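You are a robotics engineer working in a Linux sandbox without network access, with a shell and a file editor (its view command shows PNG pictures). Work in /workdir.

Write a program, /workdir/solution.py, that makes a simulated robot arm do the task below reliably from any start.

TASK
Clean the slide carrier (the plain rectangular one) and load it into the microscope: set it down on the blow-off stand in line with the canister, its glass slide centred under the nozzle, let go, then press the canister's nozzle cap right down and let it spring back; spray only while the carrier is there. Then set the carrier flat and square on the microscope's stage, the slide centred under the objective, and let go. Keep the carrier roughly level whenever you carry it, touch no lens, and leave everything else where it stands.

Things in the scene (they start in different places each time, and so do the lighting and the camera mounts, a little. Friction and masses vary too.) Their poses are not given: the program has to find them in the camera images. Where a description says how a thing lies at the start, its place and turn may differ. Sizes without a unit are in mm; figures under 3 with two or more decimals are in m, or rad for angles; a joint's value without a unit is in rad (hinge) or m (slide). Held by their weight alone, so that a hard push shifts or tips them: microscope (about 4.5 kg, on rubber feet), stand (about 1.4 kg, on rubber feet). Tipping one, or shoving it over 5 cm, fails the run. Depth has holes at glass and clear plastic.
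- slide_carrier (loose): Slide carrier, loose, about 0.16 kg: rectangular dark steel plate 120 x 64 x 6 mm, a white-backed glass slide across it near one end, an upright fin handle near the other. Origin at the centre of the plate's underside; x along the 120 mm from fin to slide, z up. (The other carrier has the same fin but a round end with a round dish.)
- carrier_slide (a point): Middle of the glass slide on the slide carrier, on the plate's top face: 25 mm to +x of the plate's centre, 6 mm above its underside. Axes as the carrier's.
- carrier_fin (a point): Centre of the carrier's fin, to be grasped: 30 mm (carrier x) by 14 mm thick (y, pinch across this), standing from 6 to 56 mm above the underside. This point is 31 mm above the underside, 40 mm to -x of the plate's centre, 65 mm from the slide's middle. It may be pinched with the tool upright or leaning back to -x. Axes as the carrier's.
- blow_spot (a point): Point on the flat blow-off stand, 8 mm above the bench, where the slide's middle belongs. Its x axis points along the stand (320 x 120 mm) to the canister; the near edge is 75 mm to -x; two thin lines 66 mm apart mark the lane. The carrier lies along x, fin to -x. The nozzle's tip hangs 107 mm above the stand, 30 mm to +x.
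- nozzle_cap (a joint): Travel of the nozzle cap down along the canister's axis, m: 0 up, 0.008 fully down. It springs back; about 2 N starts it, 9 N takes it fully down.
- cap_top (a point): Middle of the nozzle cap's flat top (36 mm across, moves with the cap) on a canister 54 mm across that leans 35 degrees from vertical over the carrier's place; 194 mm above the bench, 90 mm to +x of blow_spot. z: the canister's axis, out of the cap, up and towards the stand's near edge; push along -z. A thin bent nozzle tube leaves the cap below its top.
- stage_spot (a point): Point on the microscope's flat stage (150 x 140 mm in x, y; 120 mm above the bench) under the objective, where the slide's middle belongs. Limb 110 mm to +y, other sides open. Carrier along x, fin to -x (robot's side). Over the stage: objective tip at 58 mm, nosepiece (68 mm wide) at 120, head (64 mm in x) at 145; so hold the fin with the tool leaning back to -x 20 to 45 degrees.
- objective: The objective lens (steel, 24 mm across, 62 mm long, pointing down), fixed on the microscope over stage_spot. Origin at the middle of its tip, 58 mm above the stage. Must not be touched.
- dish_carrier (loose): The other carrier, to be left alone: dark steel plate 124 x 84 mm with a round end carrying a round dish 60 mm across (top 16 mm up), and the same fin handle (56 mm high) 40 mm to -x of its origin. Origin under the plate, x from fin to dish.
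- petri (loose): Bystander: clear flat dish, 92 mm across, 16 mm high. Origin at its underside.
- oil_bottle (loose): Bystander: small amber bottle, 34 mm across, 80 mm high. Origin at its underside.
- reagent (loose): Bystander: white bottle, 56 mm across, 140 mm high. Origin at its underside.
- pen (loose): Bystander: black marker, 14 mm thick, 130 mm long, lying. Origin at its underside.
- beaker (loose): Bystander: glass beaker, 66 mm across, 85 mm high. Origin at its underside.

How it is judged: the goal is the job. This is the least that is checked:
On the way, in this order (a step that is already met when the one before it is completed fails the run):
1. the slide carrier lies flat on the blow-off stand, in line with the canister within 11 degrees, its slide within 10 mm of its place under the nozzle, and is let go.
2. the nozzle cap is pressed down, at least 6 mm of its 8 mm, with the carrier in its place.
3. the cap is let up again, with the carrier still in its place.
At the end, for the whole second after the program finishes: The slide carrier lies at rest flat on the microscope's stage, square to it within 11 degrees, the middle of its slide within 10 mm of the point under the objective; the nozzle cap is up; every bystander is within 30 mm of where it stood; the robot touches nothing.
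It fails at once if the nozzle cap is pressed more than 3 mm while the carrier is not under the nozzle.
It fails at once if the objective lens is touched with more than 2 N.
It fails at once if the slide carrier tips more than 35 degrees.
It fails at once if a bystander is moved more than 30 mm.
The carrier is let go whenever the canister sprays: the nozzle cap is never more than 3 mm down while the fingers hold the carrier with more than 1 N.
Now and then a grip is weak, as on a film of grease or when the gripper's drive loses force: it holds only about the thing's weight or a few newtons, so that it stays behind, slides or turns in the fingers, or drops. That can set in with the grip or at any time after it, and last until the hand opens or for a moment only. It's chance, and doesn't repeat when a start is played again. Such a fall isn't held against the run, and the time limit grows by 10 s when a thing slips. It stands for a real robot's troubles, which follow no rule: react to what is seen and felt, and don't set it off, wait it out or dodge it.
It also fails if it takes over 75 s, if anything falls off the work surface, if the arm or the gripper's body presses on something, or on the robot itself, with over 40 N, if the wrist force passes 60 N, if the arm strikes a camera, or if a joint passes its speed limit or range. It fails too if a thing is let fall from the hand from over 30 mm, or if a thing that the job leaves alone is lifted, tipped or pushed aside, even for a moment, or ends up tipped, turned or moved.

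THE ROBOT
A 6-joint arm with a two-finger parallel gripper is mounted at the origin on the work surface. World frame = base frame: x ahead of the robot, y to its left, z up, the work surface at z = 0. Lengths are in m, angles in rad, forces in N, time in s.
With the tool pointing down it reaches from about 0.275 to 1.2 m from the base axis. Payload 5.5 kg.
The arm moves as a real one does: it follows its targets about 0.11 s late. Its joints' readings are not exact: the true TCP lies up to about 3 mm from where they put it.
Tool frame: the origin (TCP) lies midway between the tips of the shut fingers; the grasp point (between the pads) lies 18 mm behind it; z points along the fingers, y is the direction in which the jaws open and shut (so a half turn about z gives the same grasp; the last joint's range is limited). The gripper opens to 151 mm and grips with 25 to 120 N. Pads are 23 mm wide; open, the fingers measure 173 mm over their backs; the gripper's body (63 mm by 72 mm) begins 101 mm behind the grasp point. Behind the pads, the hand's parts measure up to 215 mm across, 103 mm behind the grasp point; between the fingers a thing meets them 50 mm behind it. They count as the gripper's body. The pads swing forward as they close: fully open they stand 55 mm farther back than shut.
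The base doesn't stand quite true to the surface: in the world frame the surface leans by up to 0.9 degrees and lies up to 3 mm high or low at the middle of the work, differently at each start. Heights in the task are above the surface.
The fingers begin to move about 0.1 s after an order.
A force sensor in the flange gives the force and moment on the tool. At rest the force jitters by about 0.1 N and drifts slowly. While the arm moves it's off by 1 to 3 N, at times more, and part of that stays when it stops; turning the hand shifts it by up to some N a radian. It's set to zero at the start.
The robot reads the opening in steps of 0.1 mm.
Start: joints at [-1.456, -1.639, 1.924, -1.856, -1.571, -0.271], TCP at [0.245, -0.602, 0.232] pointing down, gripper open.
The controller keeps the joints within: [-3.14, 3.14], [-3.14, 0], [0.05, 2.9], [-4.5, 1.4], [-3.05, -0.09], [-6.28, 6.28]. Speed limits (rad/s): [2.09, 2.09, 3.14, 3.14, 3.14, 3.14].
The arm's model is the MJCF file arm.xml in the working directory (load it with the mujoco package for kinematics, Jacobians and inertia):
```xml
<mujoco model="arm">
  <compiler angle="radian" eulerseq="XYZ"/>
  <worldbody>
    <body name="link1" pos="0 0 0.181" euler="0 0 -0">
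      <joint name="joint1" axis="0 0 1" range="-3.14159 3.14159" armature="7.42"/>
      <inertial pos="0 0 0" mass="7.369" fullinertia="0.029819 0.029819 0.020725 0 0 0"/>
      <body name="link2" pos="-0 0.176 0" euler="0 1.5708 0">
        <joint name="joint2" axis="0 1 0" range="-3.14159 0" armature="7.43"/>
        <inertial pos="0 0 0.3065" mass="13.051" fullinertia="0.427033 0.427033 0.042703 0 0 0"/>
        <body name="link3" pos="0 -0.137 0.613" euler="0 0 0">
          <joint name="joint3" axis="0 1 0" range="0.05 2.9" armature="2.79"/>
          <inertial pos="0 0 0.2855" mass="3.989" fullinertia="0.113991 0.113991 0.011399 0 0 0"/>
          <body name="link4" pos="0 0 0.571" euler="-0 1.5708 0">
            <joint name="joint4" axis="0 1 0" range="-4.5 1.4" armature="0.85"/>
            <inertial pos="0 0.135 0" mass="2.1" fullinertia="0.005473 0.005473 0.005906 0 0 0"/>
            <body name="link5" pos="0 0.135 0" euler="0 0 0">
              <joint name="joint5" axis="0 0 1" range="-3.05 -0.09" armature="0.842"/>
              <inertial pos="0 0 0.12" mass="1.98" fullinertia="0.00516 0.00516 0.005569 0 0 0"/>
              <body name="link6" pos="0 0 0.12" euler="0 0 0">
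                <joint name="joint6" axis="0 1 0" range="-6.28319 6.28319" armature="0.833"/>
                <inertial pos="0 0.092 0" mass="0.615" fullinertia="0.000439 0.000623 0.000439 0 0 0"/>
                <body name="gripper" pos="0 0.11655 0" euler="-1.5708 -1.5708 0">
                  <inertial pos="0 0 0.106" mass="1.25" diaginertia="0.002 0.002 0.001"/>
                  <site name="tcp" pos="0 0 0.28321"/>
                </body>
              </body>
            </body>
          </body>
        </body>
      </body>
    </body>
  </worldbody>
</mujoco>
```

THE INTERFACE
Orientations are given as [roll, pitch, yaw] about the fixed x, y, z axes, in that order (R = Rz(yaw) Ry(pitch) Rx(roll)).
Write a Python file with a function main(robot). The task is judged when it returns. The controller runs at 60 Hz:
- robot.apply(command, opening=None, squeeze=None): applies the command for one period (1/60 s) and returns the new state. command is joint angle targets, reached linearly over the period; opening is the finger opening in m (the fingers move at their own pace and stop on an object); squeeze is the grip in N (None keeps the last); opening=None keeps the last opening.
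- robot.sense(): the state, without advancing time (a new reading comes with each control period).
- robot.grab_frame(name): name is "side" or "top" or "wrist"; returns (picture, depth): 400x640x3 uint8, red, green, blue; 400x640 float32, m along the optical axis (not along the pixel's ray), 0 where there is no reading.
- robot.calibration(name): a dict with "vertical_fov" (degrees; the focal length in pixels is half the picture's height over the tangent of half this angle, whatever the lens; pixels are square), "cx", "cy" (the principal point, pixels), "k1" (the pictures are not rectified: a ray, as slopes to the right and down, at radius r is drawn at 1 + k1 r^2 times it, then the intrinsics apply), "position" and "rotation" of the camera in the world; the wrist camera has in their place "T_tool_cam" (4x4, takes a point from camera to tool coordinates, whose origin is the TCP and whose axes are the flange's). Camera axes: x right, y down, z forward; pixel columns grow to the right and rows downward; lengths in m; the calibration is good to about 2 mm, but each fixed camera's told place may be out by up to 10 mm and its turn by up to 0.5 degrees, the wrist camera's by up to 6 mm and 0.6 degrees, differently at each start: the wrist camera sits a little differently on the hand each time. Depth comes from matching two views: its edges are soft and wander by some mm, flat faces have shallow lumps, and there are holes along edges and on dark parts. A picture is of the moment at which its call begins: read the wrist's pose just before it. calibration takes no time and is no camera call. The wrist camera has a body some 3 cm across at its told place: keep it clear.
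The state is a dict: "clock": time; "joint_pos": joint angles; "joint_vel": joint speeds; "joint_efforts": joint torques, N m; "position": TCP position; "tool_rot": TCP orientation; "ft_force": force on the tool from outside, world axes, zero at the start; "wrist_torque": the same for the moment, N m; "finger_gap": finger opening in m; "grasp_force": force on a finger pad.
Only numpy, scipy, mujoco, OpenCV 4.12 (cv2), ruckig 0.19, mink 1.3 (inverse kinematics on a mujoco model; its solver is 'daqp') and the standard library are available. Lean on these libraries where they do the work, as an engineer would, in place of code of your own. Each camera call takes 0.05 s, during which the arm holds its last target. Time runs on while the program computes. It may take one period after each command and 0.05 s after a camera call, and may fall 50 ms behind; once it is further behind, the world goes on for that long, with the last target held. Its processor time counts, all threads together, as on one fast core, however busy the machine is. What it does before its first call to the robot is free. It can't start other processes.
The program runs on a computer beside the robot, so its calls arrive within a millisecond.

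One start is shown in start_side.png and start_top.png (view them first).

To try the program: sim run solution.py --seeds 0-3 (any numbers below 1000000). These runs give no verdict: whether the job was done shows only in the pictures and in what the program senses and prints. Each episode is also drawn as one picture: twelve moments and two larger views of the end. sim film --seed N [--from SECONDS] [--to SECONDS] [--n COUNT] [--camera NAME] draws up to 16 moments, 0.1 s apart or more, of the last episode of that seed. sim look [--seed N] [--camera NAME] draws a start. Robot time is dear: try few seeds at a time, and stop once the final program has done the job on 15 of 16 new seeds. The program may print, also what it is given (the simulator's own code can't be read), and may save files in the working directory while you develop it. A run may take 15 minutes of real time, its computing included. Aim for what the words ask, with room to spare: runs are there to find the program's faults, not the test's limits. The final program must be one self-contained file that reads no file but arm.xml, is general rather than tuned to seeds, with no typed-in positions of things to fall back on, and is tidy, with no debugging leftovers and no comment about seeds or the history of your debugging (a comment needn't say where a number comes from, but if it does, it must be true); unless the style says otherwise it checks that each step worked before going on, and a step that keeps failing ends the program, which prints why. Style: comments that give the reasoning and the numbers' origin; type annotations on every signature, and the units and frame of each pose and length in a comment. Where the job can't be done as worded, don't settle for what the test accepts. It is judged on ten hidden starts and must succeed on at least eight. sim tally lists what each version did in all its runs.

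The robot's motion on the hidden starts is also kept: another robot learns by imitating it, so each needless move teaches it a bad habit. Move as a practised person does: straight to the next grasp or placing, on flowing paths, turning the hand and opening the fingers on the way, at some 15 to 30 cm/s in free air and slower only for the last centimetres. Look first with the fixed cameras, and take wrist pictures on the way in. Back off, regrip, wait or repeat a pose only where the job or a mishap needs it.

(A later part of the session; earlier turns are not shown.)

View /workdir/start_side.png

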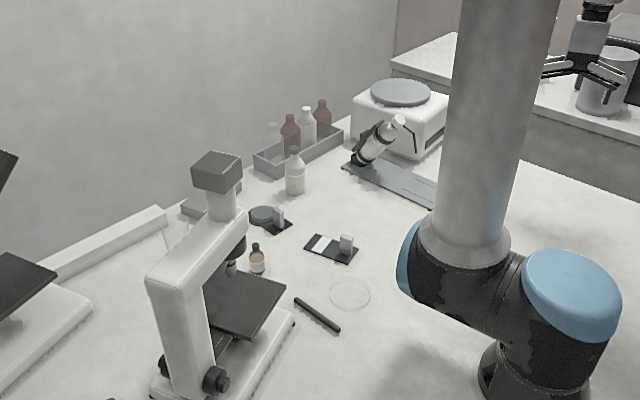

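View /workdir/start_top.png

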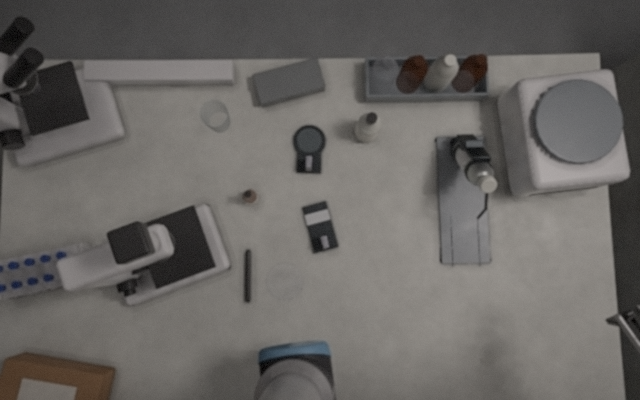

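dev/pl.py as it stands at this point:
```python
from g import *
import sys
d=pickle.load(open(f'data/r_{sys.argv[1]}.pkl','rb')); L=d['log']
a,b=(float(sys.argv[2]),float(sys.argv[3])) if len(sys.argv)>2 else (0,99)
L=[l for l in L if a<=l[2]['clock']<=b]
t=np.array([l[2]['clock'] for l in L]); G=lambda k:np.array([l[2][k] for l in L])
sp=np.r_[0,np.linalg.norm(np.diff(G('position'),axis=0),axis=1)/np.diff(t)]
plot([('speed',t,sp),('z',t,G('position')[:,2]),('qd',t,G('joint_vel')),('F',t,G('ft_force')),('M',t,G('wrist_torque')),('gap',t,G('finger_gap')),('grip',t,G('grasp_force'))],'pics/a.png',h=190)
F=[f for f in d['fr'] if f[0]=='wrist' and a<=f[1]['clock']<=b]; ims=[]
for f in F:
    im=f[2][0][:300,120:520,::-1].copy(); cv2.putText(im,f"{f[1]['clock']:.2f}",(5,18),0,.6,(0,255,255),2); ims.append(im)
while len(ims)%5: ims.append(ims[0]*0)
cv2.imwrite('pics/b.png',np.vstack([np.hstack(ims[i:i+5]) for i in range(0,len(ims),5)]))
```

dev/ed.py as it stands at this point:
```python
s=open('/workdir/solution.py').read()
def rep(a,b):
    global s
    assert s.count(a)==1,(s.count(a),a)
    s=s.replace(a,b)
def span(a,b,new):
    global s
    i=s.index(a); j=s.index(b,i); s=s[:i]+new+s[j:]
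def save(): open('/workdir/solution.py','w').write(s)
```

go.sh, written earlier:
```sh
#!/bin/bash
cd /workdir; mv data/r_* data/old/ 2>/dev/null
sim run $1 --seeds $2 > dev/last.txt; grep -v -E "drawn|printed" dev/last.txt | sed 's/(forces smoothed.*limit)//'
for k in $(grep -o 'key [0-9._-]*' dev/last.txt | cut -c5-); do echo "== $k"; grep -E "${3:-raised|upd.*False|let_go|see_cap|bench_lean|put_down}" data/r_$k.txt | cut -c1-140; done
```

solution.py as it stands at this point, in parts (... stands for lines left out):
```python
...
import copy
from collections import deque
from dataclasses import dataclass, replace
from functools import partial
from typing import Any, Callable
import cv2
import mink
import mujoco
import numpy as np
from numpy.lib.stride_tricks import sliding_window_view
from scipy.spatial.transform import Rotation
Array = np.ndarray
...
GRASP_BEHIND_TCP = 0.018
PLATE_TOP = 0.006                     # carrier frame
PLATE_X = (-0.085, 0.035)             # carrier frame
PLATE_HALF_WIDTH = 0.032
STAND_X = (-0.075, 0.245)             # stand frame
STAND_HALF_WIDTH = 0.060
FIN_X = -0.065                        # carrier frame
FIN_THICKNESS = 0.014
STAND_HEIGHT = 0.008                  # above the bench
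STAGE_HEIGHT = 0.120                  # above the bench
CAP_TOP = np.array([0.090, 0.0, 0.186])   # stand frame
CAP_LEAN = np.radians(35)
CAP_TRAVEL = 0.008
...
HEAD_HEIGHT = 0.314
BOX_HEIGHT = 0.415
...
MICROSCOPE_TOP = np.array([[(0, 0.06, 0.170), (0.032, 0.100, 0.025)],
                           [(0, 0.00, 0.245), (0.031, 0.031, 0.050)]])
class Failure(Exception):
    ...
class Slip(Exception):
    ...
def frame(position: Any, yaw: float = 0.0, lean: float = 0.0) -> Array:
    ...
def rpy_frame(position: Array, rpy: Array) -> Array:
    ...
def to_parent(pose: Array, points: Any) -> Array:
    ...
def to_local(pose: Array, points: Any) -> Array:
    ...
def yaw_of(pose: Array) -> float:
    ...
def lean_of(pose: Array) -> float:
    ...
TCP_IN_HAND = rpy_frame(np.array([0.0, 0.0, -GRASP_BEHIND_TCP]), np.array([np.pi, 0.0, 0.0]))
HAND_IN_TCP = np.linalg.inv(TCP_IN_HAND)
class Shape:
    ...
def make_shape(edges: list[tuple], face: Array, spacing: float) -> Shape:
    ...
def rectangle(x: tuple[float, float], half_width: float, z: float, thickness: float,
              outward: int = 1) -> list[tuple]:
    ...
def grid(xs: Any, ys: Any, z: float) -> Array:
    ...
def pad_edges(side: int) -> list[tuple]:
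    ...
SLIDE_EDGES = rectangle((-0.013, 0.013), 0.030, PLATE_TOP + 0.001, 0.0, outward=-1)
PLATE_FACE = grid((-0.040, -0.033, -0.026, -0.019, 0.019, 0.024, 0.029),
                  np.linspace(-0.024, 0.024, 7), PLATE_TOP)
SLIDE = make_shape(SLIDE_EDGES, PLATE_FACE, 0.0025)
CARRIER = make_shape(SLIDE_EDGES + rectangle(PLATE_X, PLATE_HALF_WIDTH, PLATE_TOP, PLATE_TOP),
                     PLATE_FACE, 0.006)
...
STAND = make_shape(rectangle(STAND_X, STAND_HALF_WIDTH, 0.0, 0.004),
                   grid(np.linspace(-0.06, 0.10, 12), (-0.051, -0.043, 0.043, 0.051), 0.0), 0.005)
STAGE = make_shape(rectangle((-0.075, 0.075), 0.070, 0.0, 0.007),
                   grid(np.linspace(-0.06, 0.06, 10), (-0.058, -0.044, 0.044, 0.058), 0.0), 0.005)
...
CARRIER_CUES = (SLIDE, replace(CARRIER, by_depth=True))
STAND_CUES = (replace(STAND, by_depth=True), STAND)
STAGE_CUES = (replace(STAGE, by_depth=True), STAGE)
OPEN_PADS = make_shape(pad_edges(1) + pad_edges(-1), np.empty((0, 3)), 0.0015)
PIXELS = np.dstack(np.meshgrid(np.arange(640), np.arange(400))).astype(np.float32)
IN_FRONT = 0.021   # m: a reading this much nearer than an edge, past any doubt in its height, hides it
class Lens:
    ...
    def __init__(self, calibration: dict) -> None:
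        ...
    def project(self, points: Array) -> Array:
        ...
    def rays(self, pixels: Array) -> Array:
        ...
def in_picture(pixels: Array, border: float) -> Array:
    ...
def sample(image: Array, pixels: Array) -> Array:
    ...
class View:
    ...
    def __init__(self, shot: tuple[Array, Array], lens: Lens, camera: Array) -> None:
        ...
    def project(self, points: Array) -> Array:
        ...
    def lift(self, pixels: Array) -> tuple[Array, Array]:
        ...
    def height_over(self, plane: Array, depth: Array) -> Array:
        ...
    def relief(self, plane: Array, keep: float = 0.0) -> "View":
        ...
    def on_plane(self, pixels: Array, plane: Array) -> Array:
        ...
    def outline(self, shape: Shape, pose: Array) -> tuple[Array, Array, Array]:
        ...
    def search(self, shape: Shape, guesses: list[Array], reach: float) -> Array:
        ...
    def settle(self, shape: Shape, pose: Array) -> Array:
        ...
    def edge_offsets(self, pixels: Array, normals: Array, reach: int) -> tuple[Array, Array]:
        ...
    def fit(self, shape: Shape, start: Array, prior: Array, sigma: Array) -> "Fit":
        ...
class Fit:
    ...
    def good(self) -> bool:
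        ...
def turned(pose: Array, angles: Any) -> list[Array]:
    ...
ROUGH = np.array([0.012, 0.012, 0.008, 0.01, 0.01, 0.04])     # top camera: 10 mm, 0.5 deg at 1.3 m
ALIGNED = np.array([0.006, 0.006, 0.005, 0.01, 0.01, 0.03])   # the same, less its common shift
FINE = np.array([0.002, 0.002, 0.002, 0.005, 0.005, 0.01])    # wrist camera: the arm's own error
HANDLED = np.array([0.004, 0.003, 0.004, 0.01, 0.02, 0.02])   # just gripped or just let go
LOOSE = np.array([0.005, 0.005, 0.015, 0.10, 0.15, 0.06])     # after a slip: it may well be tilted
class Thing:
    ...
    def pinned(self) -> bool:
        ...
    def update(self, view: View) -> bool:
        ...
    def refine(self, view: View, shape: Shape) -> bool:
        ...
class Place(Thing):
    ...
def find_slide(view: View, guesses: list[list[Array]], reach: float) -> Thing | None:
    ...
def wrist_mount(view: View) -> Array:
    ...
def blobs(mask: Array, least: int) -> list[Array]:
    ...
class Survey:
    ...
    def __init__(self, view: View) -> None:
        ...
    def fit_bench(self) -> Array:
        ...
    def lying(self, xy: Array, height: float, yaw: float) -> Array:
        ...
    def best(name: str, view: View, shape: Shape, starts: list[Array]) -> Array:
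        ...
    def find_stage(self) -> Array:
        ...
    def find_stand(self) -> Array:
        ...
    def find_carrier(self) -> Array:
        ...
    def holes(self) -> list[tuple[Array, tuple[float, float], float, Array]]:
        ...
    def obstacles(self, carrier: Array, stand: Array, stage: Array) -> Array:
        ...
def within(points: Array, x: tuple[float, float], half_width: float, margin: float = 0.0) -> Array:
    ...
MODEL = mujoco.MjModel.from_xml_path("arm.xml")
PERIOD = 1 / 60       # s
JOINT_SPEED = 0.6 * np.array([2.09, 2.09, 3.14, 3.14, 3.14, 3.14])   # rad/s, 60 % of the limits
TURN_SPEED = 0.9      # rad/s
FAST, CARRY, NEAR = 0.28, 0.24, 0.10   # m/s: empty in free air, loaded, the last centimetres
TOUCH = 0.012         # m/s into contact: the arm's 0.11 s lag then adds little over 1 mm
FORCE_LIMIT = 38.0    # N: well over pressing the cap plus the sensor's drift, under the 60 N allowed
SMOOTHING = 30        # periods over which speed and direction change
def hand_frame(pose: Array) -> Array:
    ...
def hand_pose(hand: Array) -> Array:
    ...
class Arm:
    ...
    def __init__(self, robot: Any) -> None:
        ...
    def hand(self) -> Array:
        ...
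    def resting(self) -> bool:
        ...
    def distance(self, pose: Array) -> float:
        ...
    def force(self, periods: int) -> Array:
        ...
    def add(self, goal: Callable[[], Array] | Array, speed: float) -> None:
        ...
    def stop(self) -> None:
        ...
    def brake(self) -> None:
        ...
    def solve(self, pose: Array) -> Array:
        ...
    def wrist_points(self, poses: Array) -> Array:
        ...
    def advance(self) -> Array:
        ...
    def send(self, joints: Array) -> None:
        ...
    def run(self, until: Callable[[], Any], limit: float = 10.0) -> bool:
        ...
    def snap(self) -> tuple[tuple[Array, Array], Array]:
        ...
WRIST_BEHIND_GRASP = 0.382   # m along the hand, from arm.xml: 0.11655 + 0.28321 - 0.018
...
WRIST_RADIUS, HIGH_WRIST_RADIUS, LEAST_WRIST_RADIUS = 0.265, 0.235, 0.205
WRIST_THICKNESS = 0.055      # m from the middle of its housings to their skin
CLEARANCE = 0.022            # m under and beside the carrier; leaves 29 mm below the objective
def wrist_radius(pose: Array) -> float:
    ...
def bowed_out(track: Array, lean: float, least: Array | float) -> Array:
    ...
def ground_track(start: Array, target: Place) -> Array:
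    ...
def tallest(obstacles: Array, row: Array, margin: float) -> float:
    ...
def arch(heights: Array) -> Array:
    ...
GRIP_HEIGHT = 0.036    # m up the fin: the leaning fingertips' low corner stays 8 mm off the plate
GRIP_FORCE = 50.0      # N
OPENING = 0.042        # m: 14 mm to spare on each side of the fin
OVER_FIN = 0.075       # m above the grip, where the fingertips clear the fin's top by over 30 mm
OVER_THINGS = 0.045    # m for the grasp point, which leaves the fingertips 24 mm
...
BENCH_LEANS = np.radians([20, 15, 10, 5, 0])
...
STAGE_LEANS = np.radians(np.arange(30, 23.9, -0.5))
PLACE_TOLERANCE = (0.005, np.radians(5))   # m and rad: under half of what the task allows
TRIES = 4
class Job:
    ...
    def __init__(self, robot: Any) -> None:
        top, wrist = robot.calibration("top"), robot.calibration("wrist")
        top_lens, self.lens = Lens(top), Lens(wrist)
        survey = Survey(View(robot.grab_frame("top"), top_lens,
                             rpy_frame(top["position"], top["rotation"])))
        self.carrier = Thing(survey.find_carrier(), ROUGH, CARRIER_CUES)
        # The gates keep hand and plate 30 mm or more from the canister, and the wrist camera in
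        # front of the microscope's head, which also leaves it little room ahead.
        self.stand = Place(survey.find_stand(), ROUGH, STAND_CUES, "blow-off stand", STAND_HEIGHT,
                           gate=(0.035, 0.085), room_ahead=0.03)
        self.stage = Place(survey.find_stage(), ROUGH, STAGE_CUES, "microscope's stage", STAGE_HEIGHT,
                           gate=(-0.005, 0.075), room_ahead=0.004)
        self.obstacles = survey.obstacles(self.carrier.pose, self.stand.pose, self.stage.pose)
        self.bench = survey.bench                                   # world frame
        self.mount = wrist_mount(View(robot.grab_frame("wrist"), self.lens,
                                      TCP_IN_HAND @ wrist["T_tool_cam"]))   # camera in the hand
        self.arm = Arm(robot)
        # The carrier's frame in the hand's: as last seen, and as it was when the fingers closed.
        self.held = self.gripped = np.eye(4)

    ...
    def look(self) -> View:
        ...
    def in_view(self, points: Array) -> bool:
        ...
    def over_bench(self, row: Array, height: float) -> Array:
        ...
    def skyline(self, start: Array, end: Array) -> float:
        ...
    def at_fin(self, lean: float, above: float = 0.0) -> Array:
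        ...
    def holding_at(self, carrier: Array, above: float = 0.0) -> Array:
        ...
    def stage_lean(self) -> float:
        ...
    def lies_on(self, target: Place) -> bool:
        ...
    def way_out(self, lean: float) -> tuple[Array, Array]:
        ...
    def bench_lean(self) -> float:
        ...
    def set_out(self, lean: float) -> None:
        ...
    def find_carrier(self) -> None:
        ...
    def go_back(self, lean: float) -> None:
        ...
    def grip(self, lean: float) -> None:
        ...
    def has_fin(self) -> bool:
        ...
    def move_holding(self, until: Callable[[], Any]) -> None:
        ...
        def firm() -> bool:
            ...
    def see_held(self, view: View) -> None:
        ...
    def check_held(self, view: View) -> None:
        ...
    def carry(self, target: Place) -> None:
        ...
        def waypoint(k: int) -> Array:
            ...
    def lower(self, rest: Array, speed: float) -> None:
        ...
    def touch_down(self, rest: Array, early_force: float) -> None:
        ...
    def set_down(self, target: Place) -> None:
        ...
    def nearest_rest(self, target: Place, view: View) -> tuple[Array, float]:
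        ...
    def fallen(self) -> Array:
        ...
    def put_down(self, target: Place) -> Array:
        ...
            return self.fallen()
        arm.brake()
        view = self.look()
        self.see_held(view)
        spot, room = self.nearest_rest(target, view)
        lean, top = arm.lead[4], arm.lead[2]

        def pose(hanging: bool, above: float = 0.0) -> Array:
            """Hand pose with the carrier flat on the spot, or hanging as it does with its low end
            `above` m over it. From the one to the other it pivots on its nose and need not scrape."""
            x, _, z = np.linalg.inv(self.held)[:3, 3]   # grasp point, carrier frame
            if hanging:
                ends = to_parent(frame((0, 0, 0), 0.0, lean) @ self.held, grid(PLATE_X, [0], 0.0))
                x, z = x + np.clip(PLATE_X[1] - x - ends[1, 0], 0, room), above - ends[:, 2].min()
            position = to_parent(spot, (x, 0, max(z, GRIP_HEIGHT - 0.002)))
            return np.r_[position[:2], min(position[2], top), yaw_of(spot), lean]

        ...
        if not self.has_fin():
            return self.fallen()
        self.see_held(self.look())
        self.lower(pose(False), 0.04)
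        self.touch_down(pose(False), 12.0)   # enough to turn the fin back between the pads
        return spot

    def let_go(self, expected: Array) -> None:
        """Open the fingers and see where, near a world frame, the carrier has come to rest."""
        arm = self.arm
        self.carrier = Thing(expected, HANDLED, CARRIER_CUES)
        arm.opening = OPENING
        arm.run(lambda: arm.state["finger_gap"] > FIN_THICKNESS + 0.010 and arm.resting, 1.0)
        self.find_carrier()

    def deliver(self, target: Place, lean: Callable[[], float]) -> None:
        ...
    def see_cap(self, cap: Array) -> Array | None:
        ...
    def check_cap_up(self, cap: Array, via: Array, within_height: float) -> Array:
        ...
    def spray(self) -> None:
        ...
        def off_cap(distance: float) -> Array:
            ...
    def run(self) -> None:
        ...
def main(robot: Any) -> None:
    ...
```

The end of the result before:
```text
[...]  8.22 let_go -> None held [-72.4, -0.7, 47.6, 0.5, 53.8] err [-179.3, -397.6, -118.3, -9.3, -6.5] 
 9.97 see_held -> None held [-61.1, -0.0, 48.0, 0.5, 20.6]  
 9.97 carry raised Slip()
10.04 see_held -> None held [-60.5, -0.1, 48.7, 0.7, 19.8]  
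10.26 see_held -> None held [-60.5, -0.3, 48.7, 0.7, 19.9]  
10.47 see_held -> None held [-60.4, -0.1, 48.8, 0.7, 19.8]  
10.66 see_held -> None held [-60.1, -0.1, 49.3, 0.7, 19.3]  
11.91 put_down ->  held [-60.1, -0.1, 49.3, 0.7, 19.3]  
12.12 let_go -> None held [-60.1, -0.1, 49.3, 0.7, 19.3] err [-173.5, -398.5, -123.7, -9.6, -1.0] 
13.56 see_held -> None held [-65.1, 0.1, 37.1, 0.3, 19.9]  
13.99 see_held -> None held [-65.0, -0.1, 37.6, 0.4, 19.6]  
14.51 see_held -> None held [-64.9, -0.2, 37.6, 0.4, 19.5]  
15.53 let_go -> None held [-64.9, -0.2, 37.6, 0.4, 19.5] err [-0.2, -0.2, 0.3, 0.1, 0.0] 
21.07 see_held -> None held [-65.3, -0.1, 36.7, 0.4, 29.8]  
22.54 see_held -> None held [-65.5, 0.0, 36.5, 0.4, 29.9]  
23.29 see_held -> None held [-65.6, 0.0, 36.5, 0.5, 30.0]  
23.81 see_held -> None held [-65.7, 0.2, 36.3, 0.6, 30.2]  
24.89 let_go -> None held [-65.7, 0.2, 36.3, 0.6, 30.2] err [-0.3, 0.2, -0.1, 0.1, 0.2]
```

```bash
cd /workdir; python dev/pl.py 0.4333_0.0294 6.1 10.1; sed -n '/INJECT/,/10.04/p' data/r_0.4333_0.0294.txt | grep -E "upd|grip|touch" | cut -c1-120
```

View /workdir/pics/a.png

View /workdir/pics/b.png

```text
 6.24   upd carrier True [522.0, -120.4, 85.3, -1.5, 0.0] [(1.0, 1.0)] True
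 6.46   upd carrier False [499.9, -159.4, 75.3, -1.4, -0.1] [(0.31, 0.31)] False
 6.69   upd carrier True [454.2, -153.0, 22.1, -1.5, -36.4] [(1.0, 0.87)] True
 6.91   upd carrier True [434.6, -151.4, 22.8, -1.7, -34.1] [(1.0, 1.0)] True
 7.12   upd carrier True [427.0, -152.7, 37.8, -1.8, -33.5] [(1.0, 1.0)] True
 7.34   upd carrier True [426.2, -152.3, 29.0, -1.8, -33.5] [(1.0, 1.0)] True
 7.42   upd carrier True [426.0, -152.1, 26.1, -1.9, -33.6] [(1.0, 1.0)] True
 8.01 touch_down -> None held [-72.4, -0.7, 47.6, 0.5, 53.8]  
 8.22   upd carrier True [433.8, -154.0, 6.0, -1.4, -6.1] [(1.0, 1.0)] True
 9.49 grip -> None held [-64.8, -0.4, 36.5, -0.0, 26.1]  
 9.97   upd carrier True [433.0, -156.7, 16.3, -1.8, 2.9] [(1.0, 1.0)] True
10.04   upd carrier True [432.8, -162.9, 21.5, -1.9, 4.8] [(1.0, 1.0)] True
```

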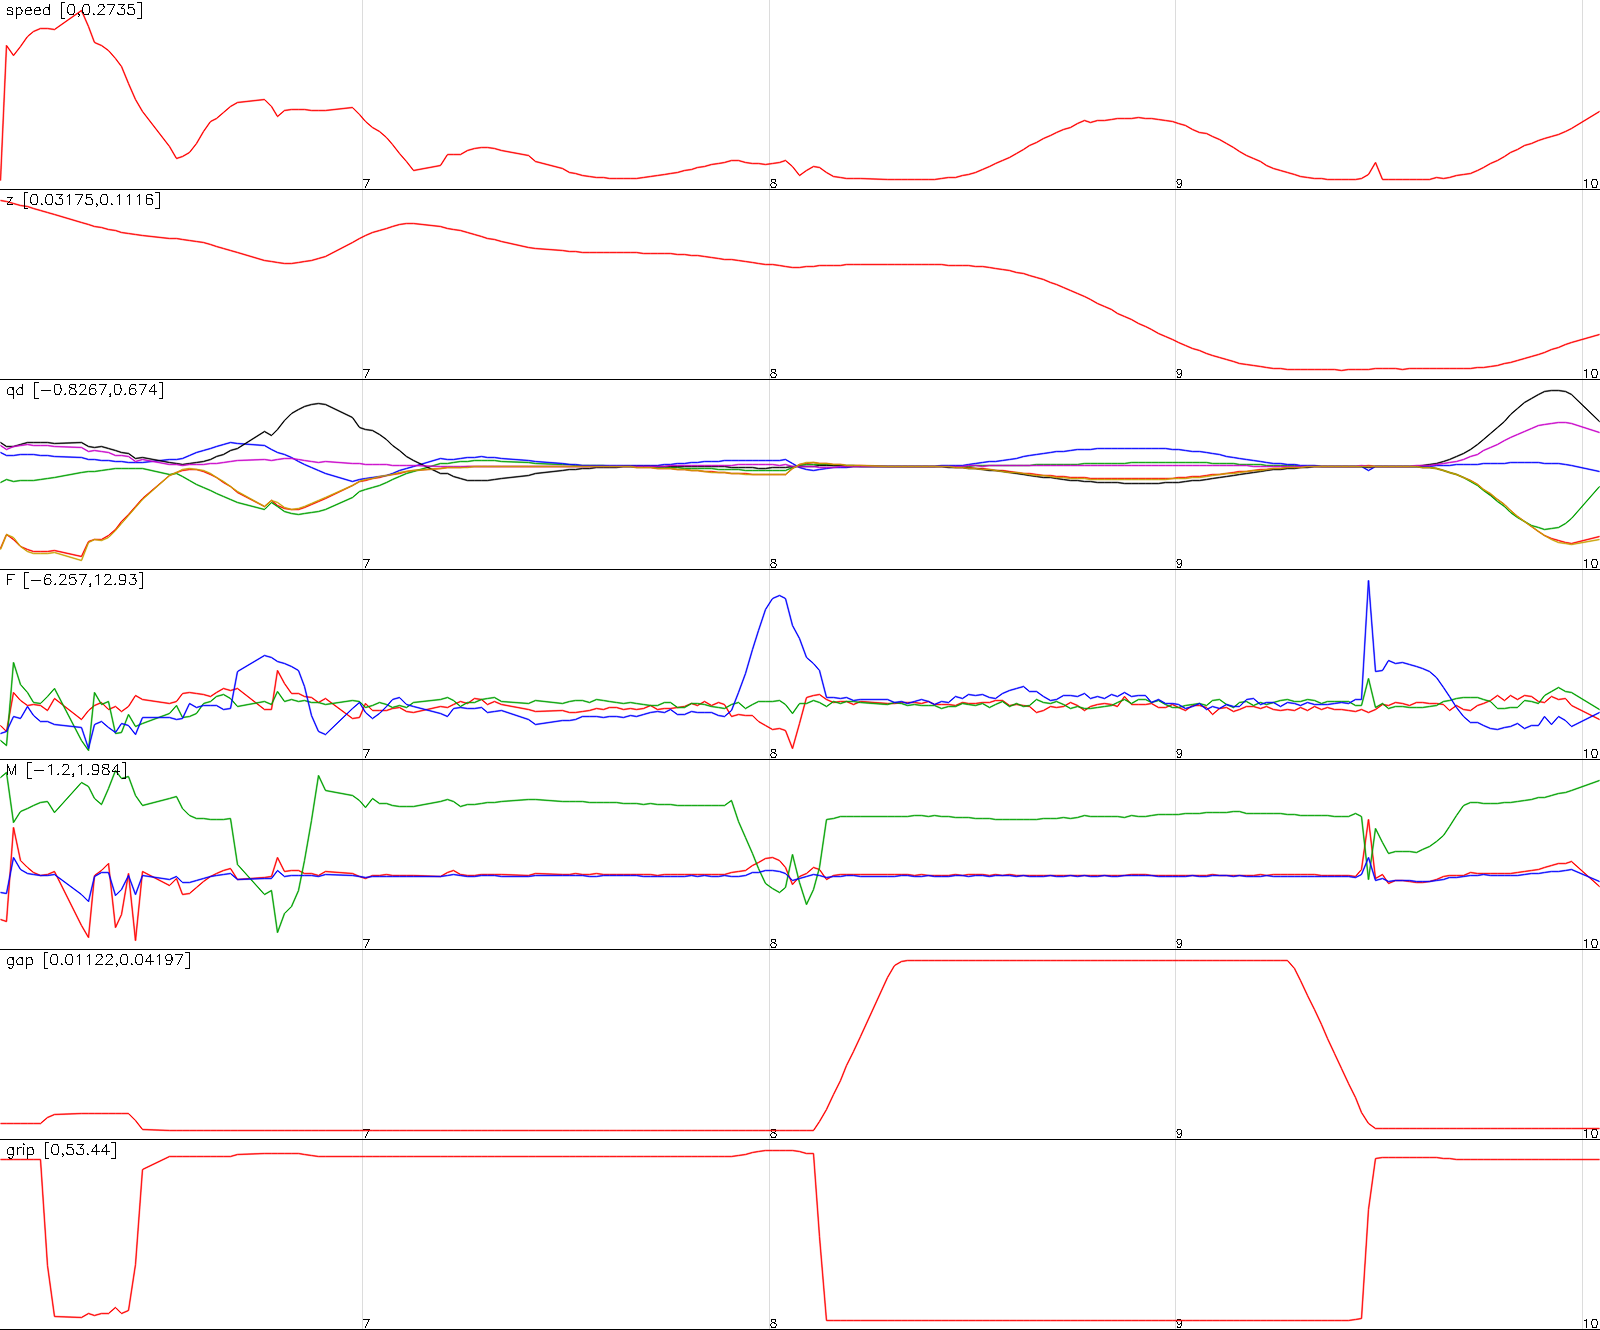

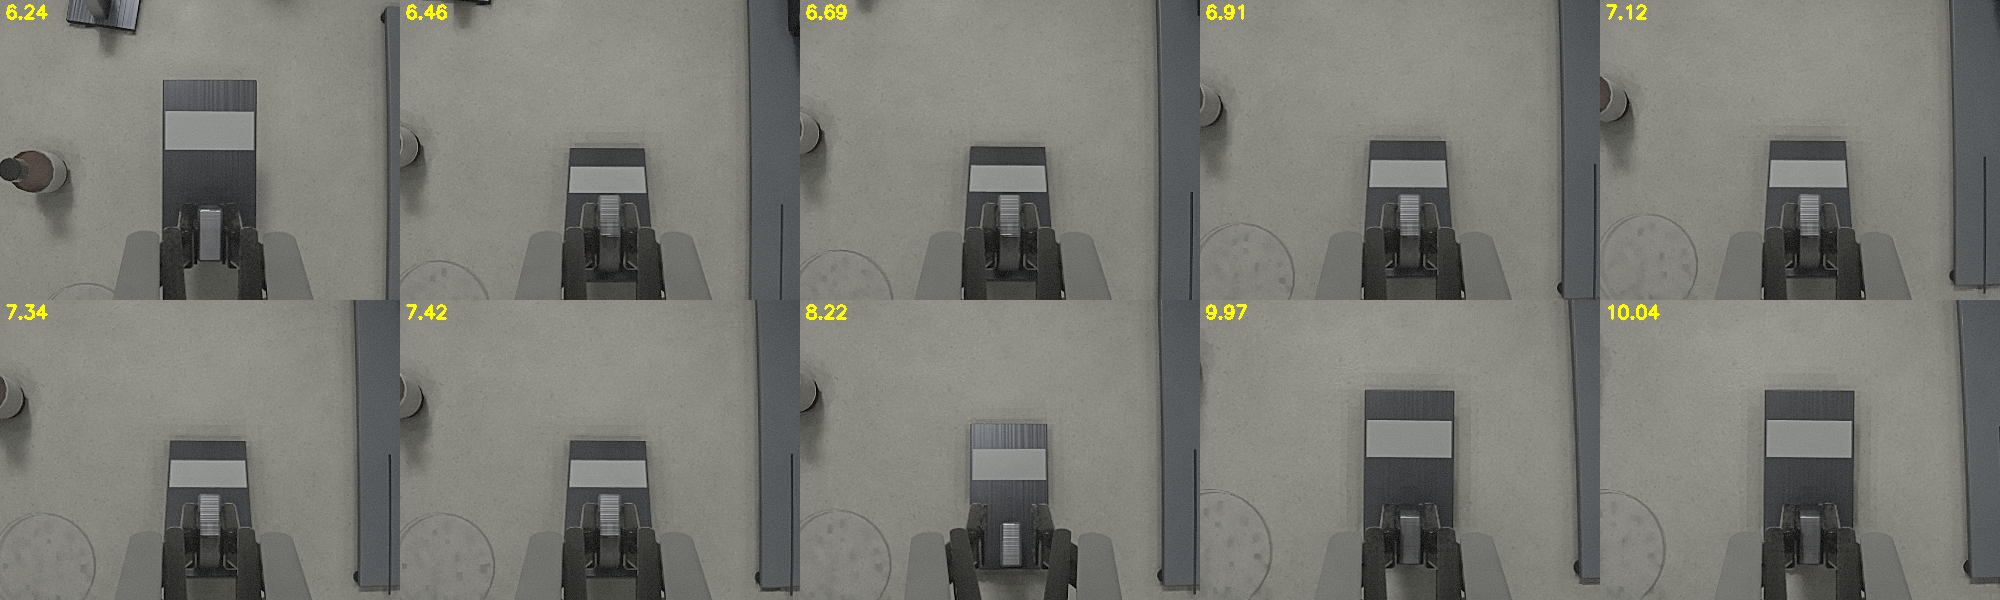

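```bash
cd /workdir; cat > dev/e6.py <<'E'
from ed import *
span('        def pose(hanging','    def let_go(','''        def pose(share: float, above: float = 0.0) -> Array:
            """Hand pose with the carrier's nose `above` m over its place on the spot, and a share
            of its tilt left. As the share goes to 0 it pivots on its nose and need not scrape."""
            x, _, z = np.linalg.inv(self.held)[:3, 3]   # grasp point, carrier frame
            tilt = share * max(-lean_of(self.held) - lean, 0.0)
            nose = to_parent(frame((0, 0, 0), 0.0, -tilt), (PLATE_X[1] - x, 0, -z))   # from the grasp
            position = to_parent(spot, (min(PLATE_X[1] - nose[0], x + room), 0,
                                        max(above - nose[2], GRIP_HEIGHT - 0.002)))
            return np.r_[position[:2], min(position[2], top), yaw_of(spot), lean]

        if np.linalg.norm((pose(1.0) - arm.lead)[:2]) > 0.035:
            # Something may stand between: cross with the nose 12 mm over it.
            above = max(self.skyline(arm.lead, pose(1.0)) - spot[2, 3], 0.0) + 0.012
            top = np.inf
            arm.add(np.r_[arm.lead[:2], max(arm.lead[2], pose(1.0, above)[2]), arm.lead[3:]], 0.15)
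            arm.add(partial(pose, 1.0, above), CARRY)
        else:
            arm.add(partial(pose, 1.0, 0.02), CARRY)
        arm.add(partial(pose, 1.0, 0.004), 0.06)
        # It may go on slipping, so keep measuring it.
        while not arm.run(lambda: not self.has_fin()
                          or (not arm.route and arm.distance(arm.lead) < 0.005), 0.2):
            self.see_held(self.look())
        if not self.has_fin():
            return self.fallen()
        self.see_held(self.look())
        arm.squeeze = 25.0   # N, the gripper's least: the fin must turn back between the pads
        for share in (1.0, 0.75, 0.5, 0.25):
            arm.add(pose(share, 0.004 * (1 - share)), 0.04)
        self.lower(pose(0.0), 0.04)
        self.touch_down(pose(0.0), 15.0)
        return spot

''')
rep('''        arm.run(lambda: arm.state["finger_gap"] > FIN_THICKNESS + 0.010 and arm.resting, 1.0)
''','''        arm.run(lambda: arm.state["finger_gap"] > FIN_THICKNESS + 0.010 and arm.resting, 1.0)
        if (arm.hand @ self.held)[2, 3] > expected[2, 3] + 0.005:
            arm.run(lambda: False, 0.3)   # s: it was not yet flat, and has to come to rest
''')
rep('room_ahead=0.03)','room_ahead=0.045)')
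save()
E
python dev/e6.py; sed -i '/BENCH_LEANS/d' dev/inj.py; echo '{"0.4333":[1,0.3,0.0142,10],"0.4265":[2,0.3,0.0142,9]}' > dev/inj.json; dev/go.sh dev/inj.py 108,127 "raised|upd.*False|let_go|put_down|INJ|see_held"; python dev/pl.py 0.4333_0.0294 6.1 11.5
```

View /workdir/pics/a.png

```text
seed 108: ran (20.2 s, 0.12 s of it while the program computed)
  peaks : {'wrist_N': 32.71, 'joint_speed': 0.44}
    The carrier slipped on its way to the blow-off stand; taking a fresh grip.
    The carrier slipped on its way to the microscope's stage; taking a fresh grip.
    Stopped: the hand has run into something.
    key 0.4333_0.0294 end 18.9
seed 127: ran (24.92 s, 0.17 s of it while the program computed)
  peaks : {'wrist_N': 15.68, 'joint_speed': 0.42}
    The carrier slipped on its way to the microscope's stage; taking a fresh grip.
    The carrier is cleaned and lies under the objective.
    key 0.4265_0.0155 end 23.6
2 run
== 0.4333_0.0294
 4.75 see_held -> None held [-64.8, -0.0, 36.3, 0.1, 20.1]  
 5.93 see_held -> None held [-64.6, 0.0, 36.7, 0.1, 19.9]  
 6.00 INJECT
 6.12 carry raised Slip()
 6.13 see_held -> None held [-64.5, 0.5, 36.7, 0.2, 19.8]  
 6.35   upd carrier False [499.8, -159.5, 74.7, -1.2, 0.2] [(0.31, 0.31)] False
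 6.35 see_held -> None held [-73.2, -1.1, 50.3, 0.2, 59.8]  
 6.57 see_held -> None held [-75.8, -0.4, 47.4, 0.3, 53.3]  
 6.78 see_held -> None held [-76.7, -0.5, 46.6, 0.4, 43.3]  
 7.00 see_held -> None held [-75.0, -0.1, 49.0, 0.2, 42.4]  
 7.08 see_held -> None held [-74.6, -0.1, 49.6, 0.2, 41.9]  
 9.23 put_down ->  held [-74.6, -0.1, 49.6, 0.2, 41.9]  
 9.45 let_go -> None held [-74.6, -0.1, 49.6, 0.2, 41.9] err [-83.8, -376.7, -123.9, -8.5, 0.2] 
10.85 see_held -> None held [-65.1, -0.1, 36.5, 0.1, 19.9]  
11.53 see_held -> None held [-65.0, 0.1, 36.8, 0.1, 19.7]  
12.05 see_held -> None held [-65.2, 0.1, 36.4, 0.1, 20.0]  
13.13 let_go -> None held [-65.2, 0.1, 36.4, 0.1, 20.0] err [-0.1, -0.7, -0.2, 0.1, 0.1] 
18.47 carry raised Slip()
18.48 see_held -> None held [-65.2, 0.4, 36.5, 0.0, 30.4]  
18.62 see_held -> None held [-64.9, 0.2, 44.3, 0.2, 30.0]  
18.85 put_down ->  held [-64.9, 0.2, 44.3, 0.2, 30.0]  
18.90 let_go raised Failure('the hand has run into something')
18.90 deliver raised Failure('the hand has run into something')
18.90 run raised Failure('the hand has run into something')
== 0.4265_0.0155
 4.45 see_held -> None held [-64.2, -0.0, 36.6, 0.5, 20.3]  
 5.38 see_held -> None held [-64.1, -0.3, 36.9, 0.6, 20.0]  
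 5.92 see_held -> None held [-64.0, -0.2, 36.7, 0.6, 19.9]  
 6.90 let_go -> None held [-64.0, -0.2, 36.7, 0.6, 19.9] err [-0.5, 0.2, 0.6, 0.2, -0.2] 
12.48 see_held -> None held [-66.5, -0.3, 36.4, 0.5, 30.1]  
13.55 see_held -> None held [-66.6, -0.4, 36.6, 0.6, 30.1]  
13.68 INJECT
13.80 carry raised Slip()
13.82 see_held -> None held [-66.4, -0.3, 36.4, 0.5, 30.0]  
14.03   upd carrier False [522.5, 34.9, 117.4, 16.9, 0.0] [(0.12, 0.12)] False
14.03 see_held -> None held [-68.6, -1.0, 44.8, 0.4, 49.6]  
14.25 see_held -> None held [-68.5, -0.9, 44.8, 0.4, 49.5]  
14.47 see_held -> None held [-68.6, -0.8, 45.2, 0.3, 49.5]  
14.68 see_held -> None held [-68.5, -0.7, 44.7, 0.3, 49.6]  
14.90 see_held -> None held [-68.7, -0.7, 44.2, 0.2, 50.0]  
15.12 see_held -> None held [-68.9, -0.6, 44.3, 0.2, 50.0]  
15.33 see_held -> None held [-68.7, -0.5, 44.4, 0.3, 49.8]  
15.55 see_held -> None held [-68.8, -0.5, 44.3, 0.2, 50.0]  
15.77 see_held -> None held [-68.7, -0.4, 44.6, 0.1, 49.7]  
15.98 see_held -> None held [-68.7, -0.3, 44.4, 0.0, 49.8]  
16.20 see_held -> None held [-68.7, -0.3, 44.5, 0.0, 49.8]  
16.42 see_held -> None held [-68.7, -0.3, 44.6, 0.1, 49.8]  
17.73 put_down ->  held [-68.7, -0.3, 44.6, 0.1, 49.8]  
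17.95 let_go -> None held [-68.7, -0.3, 44.6, 0.1, 49.8] err [-2.3, 1.2, 0.2, 0.3, 0.1] 
19.27 see_held -> None held [-65.5, -0.1, 36.2, 0.0, 30.4]  
20.33 see_held -> None held [-65.5, -0.2, 36.5, 0.3, 30.2]  
21.07 see_held -> None held [-65.3, -0.2, 36.5, 0.3, 30.0]  
21.58 see_held -> None held [-65.5, -0.1, 36.7, 0.2, 30.2]  
22.72 let_go -> None held [-65.5, -0.1, 36.7, 0.2, 30.2] err [-0.1, -0.2, -0.6, 0.3, 0.2]
```

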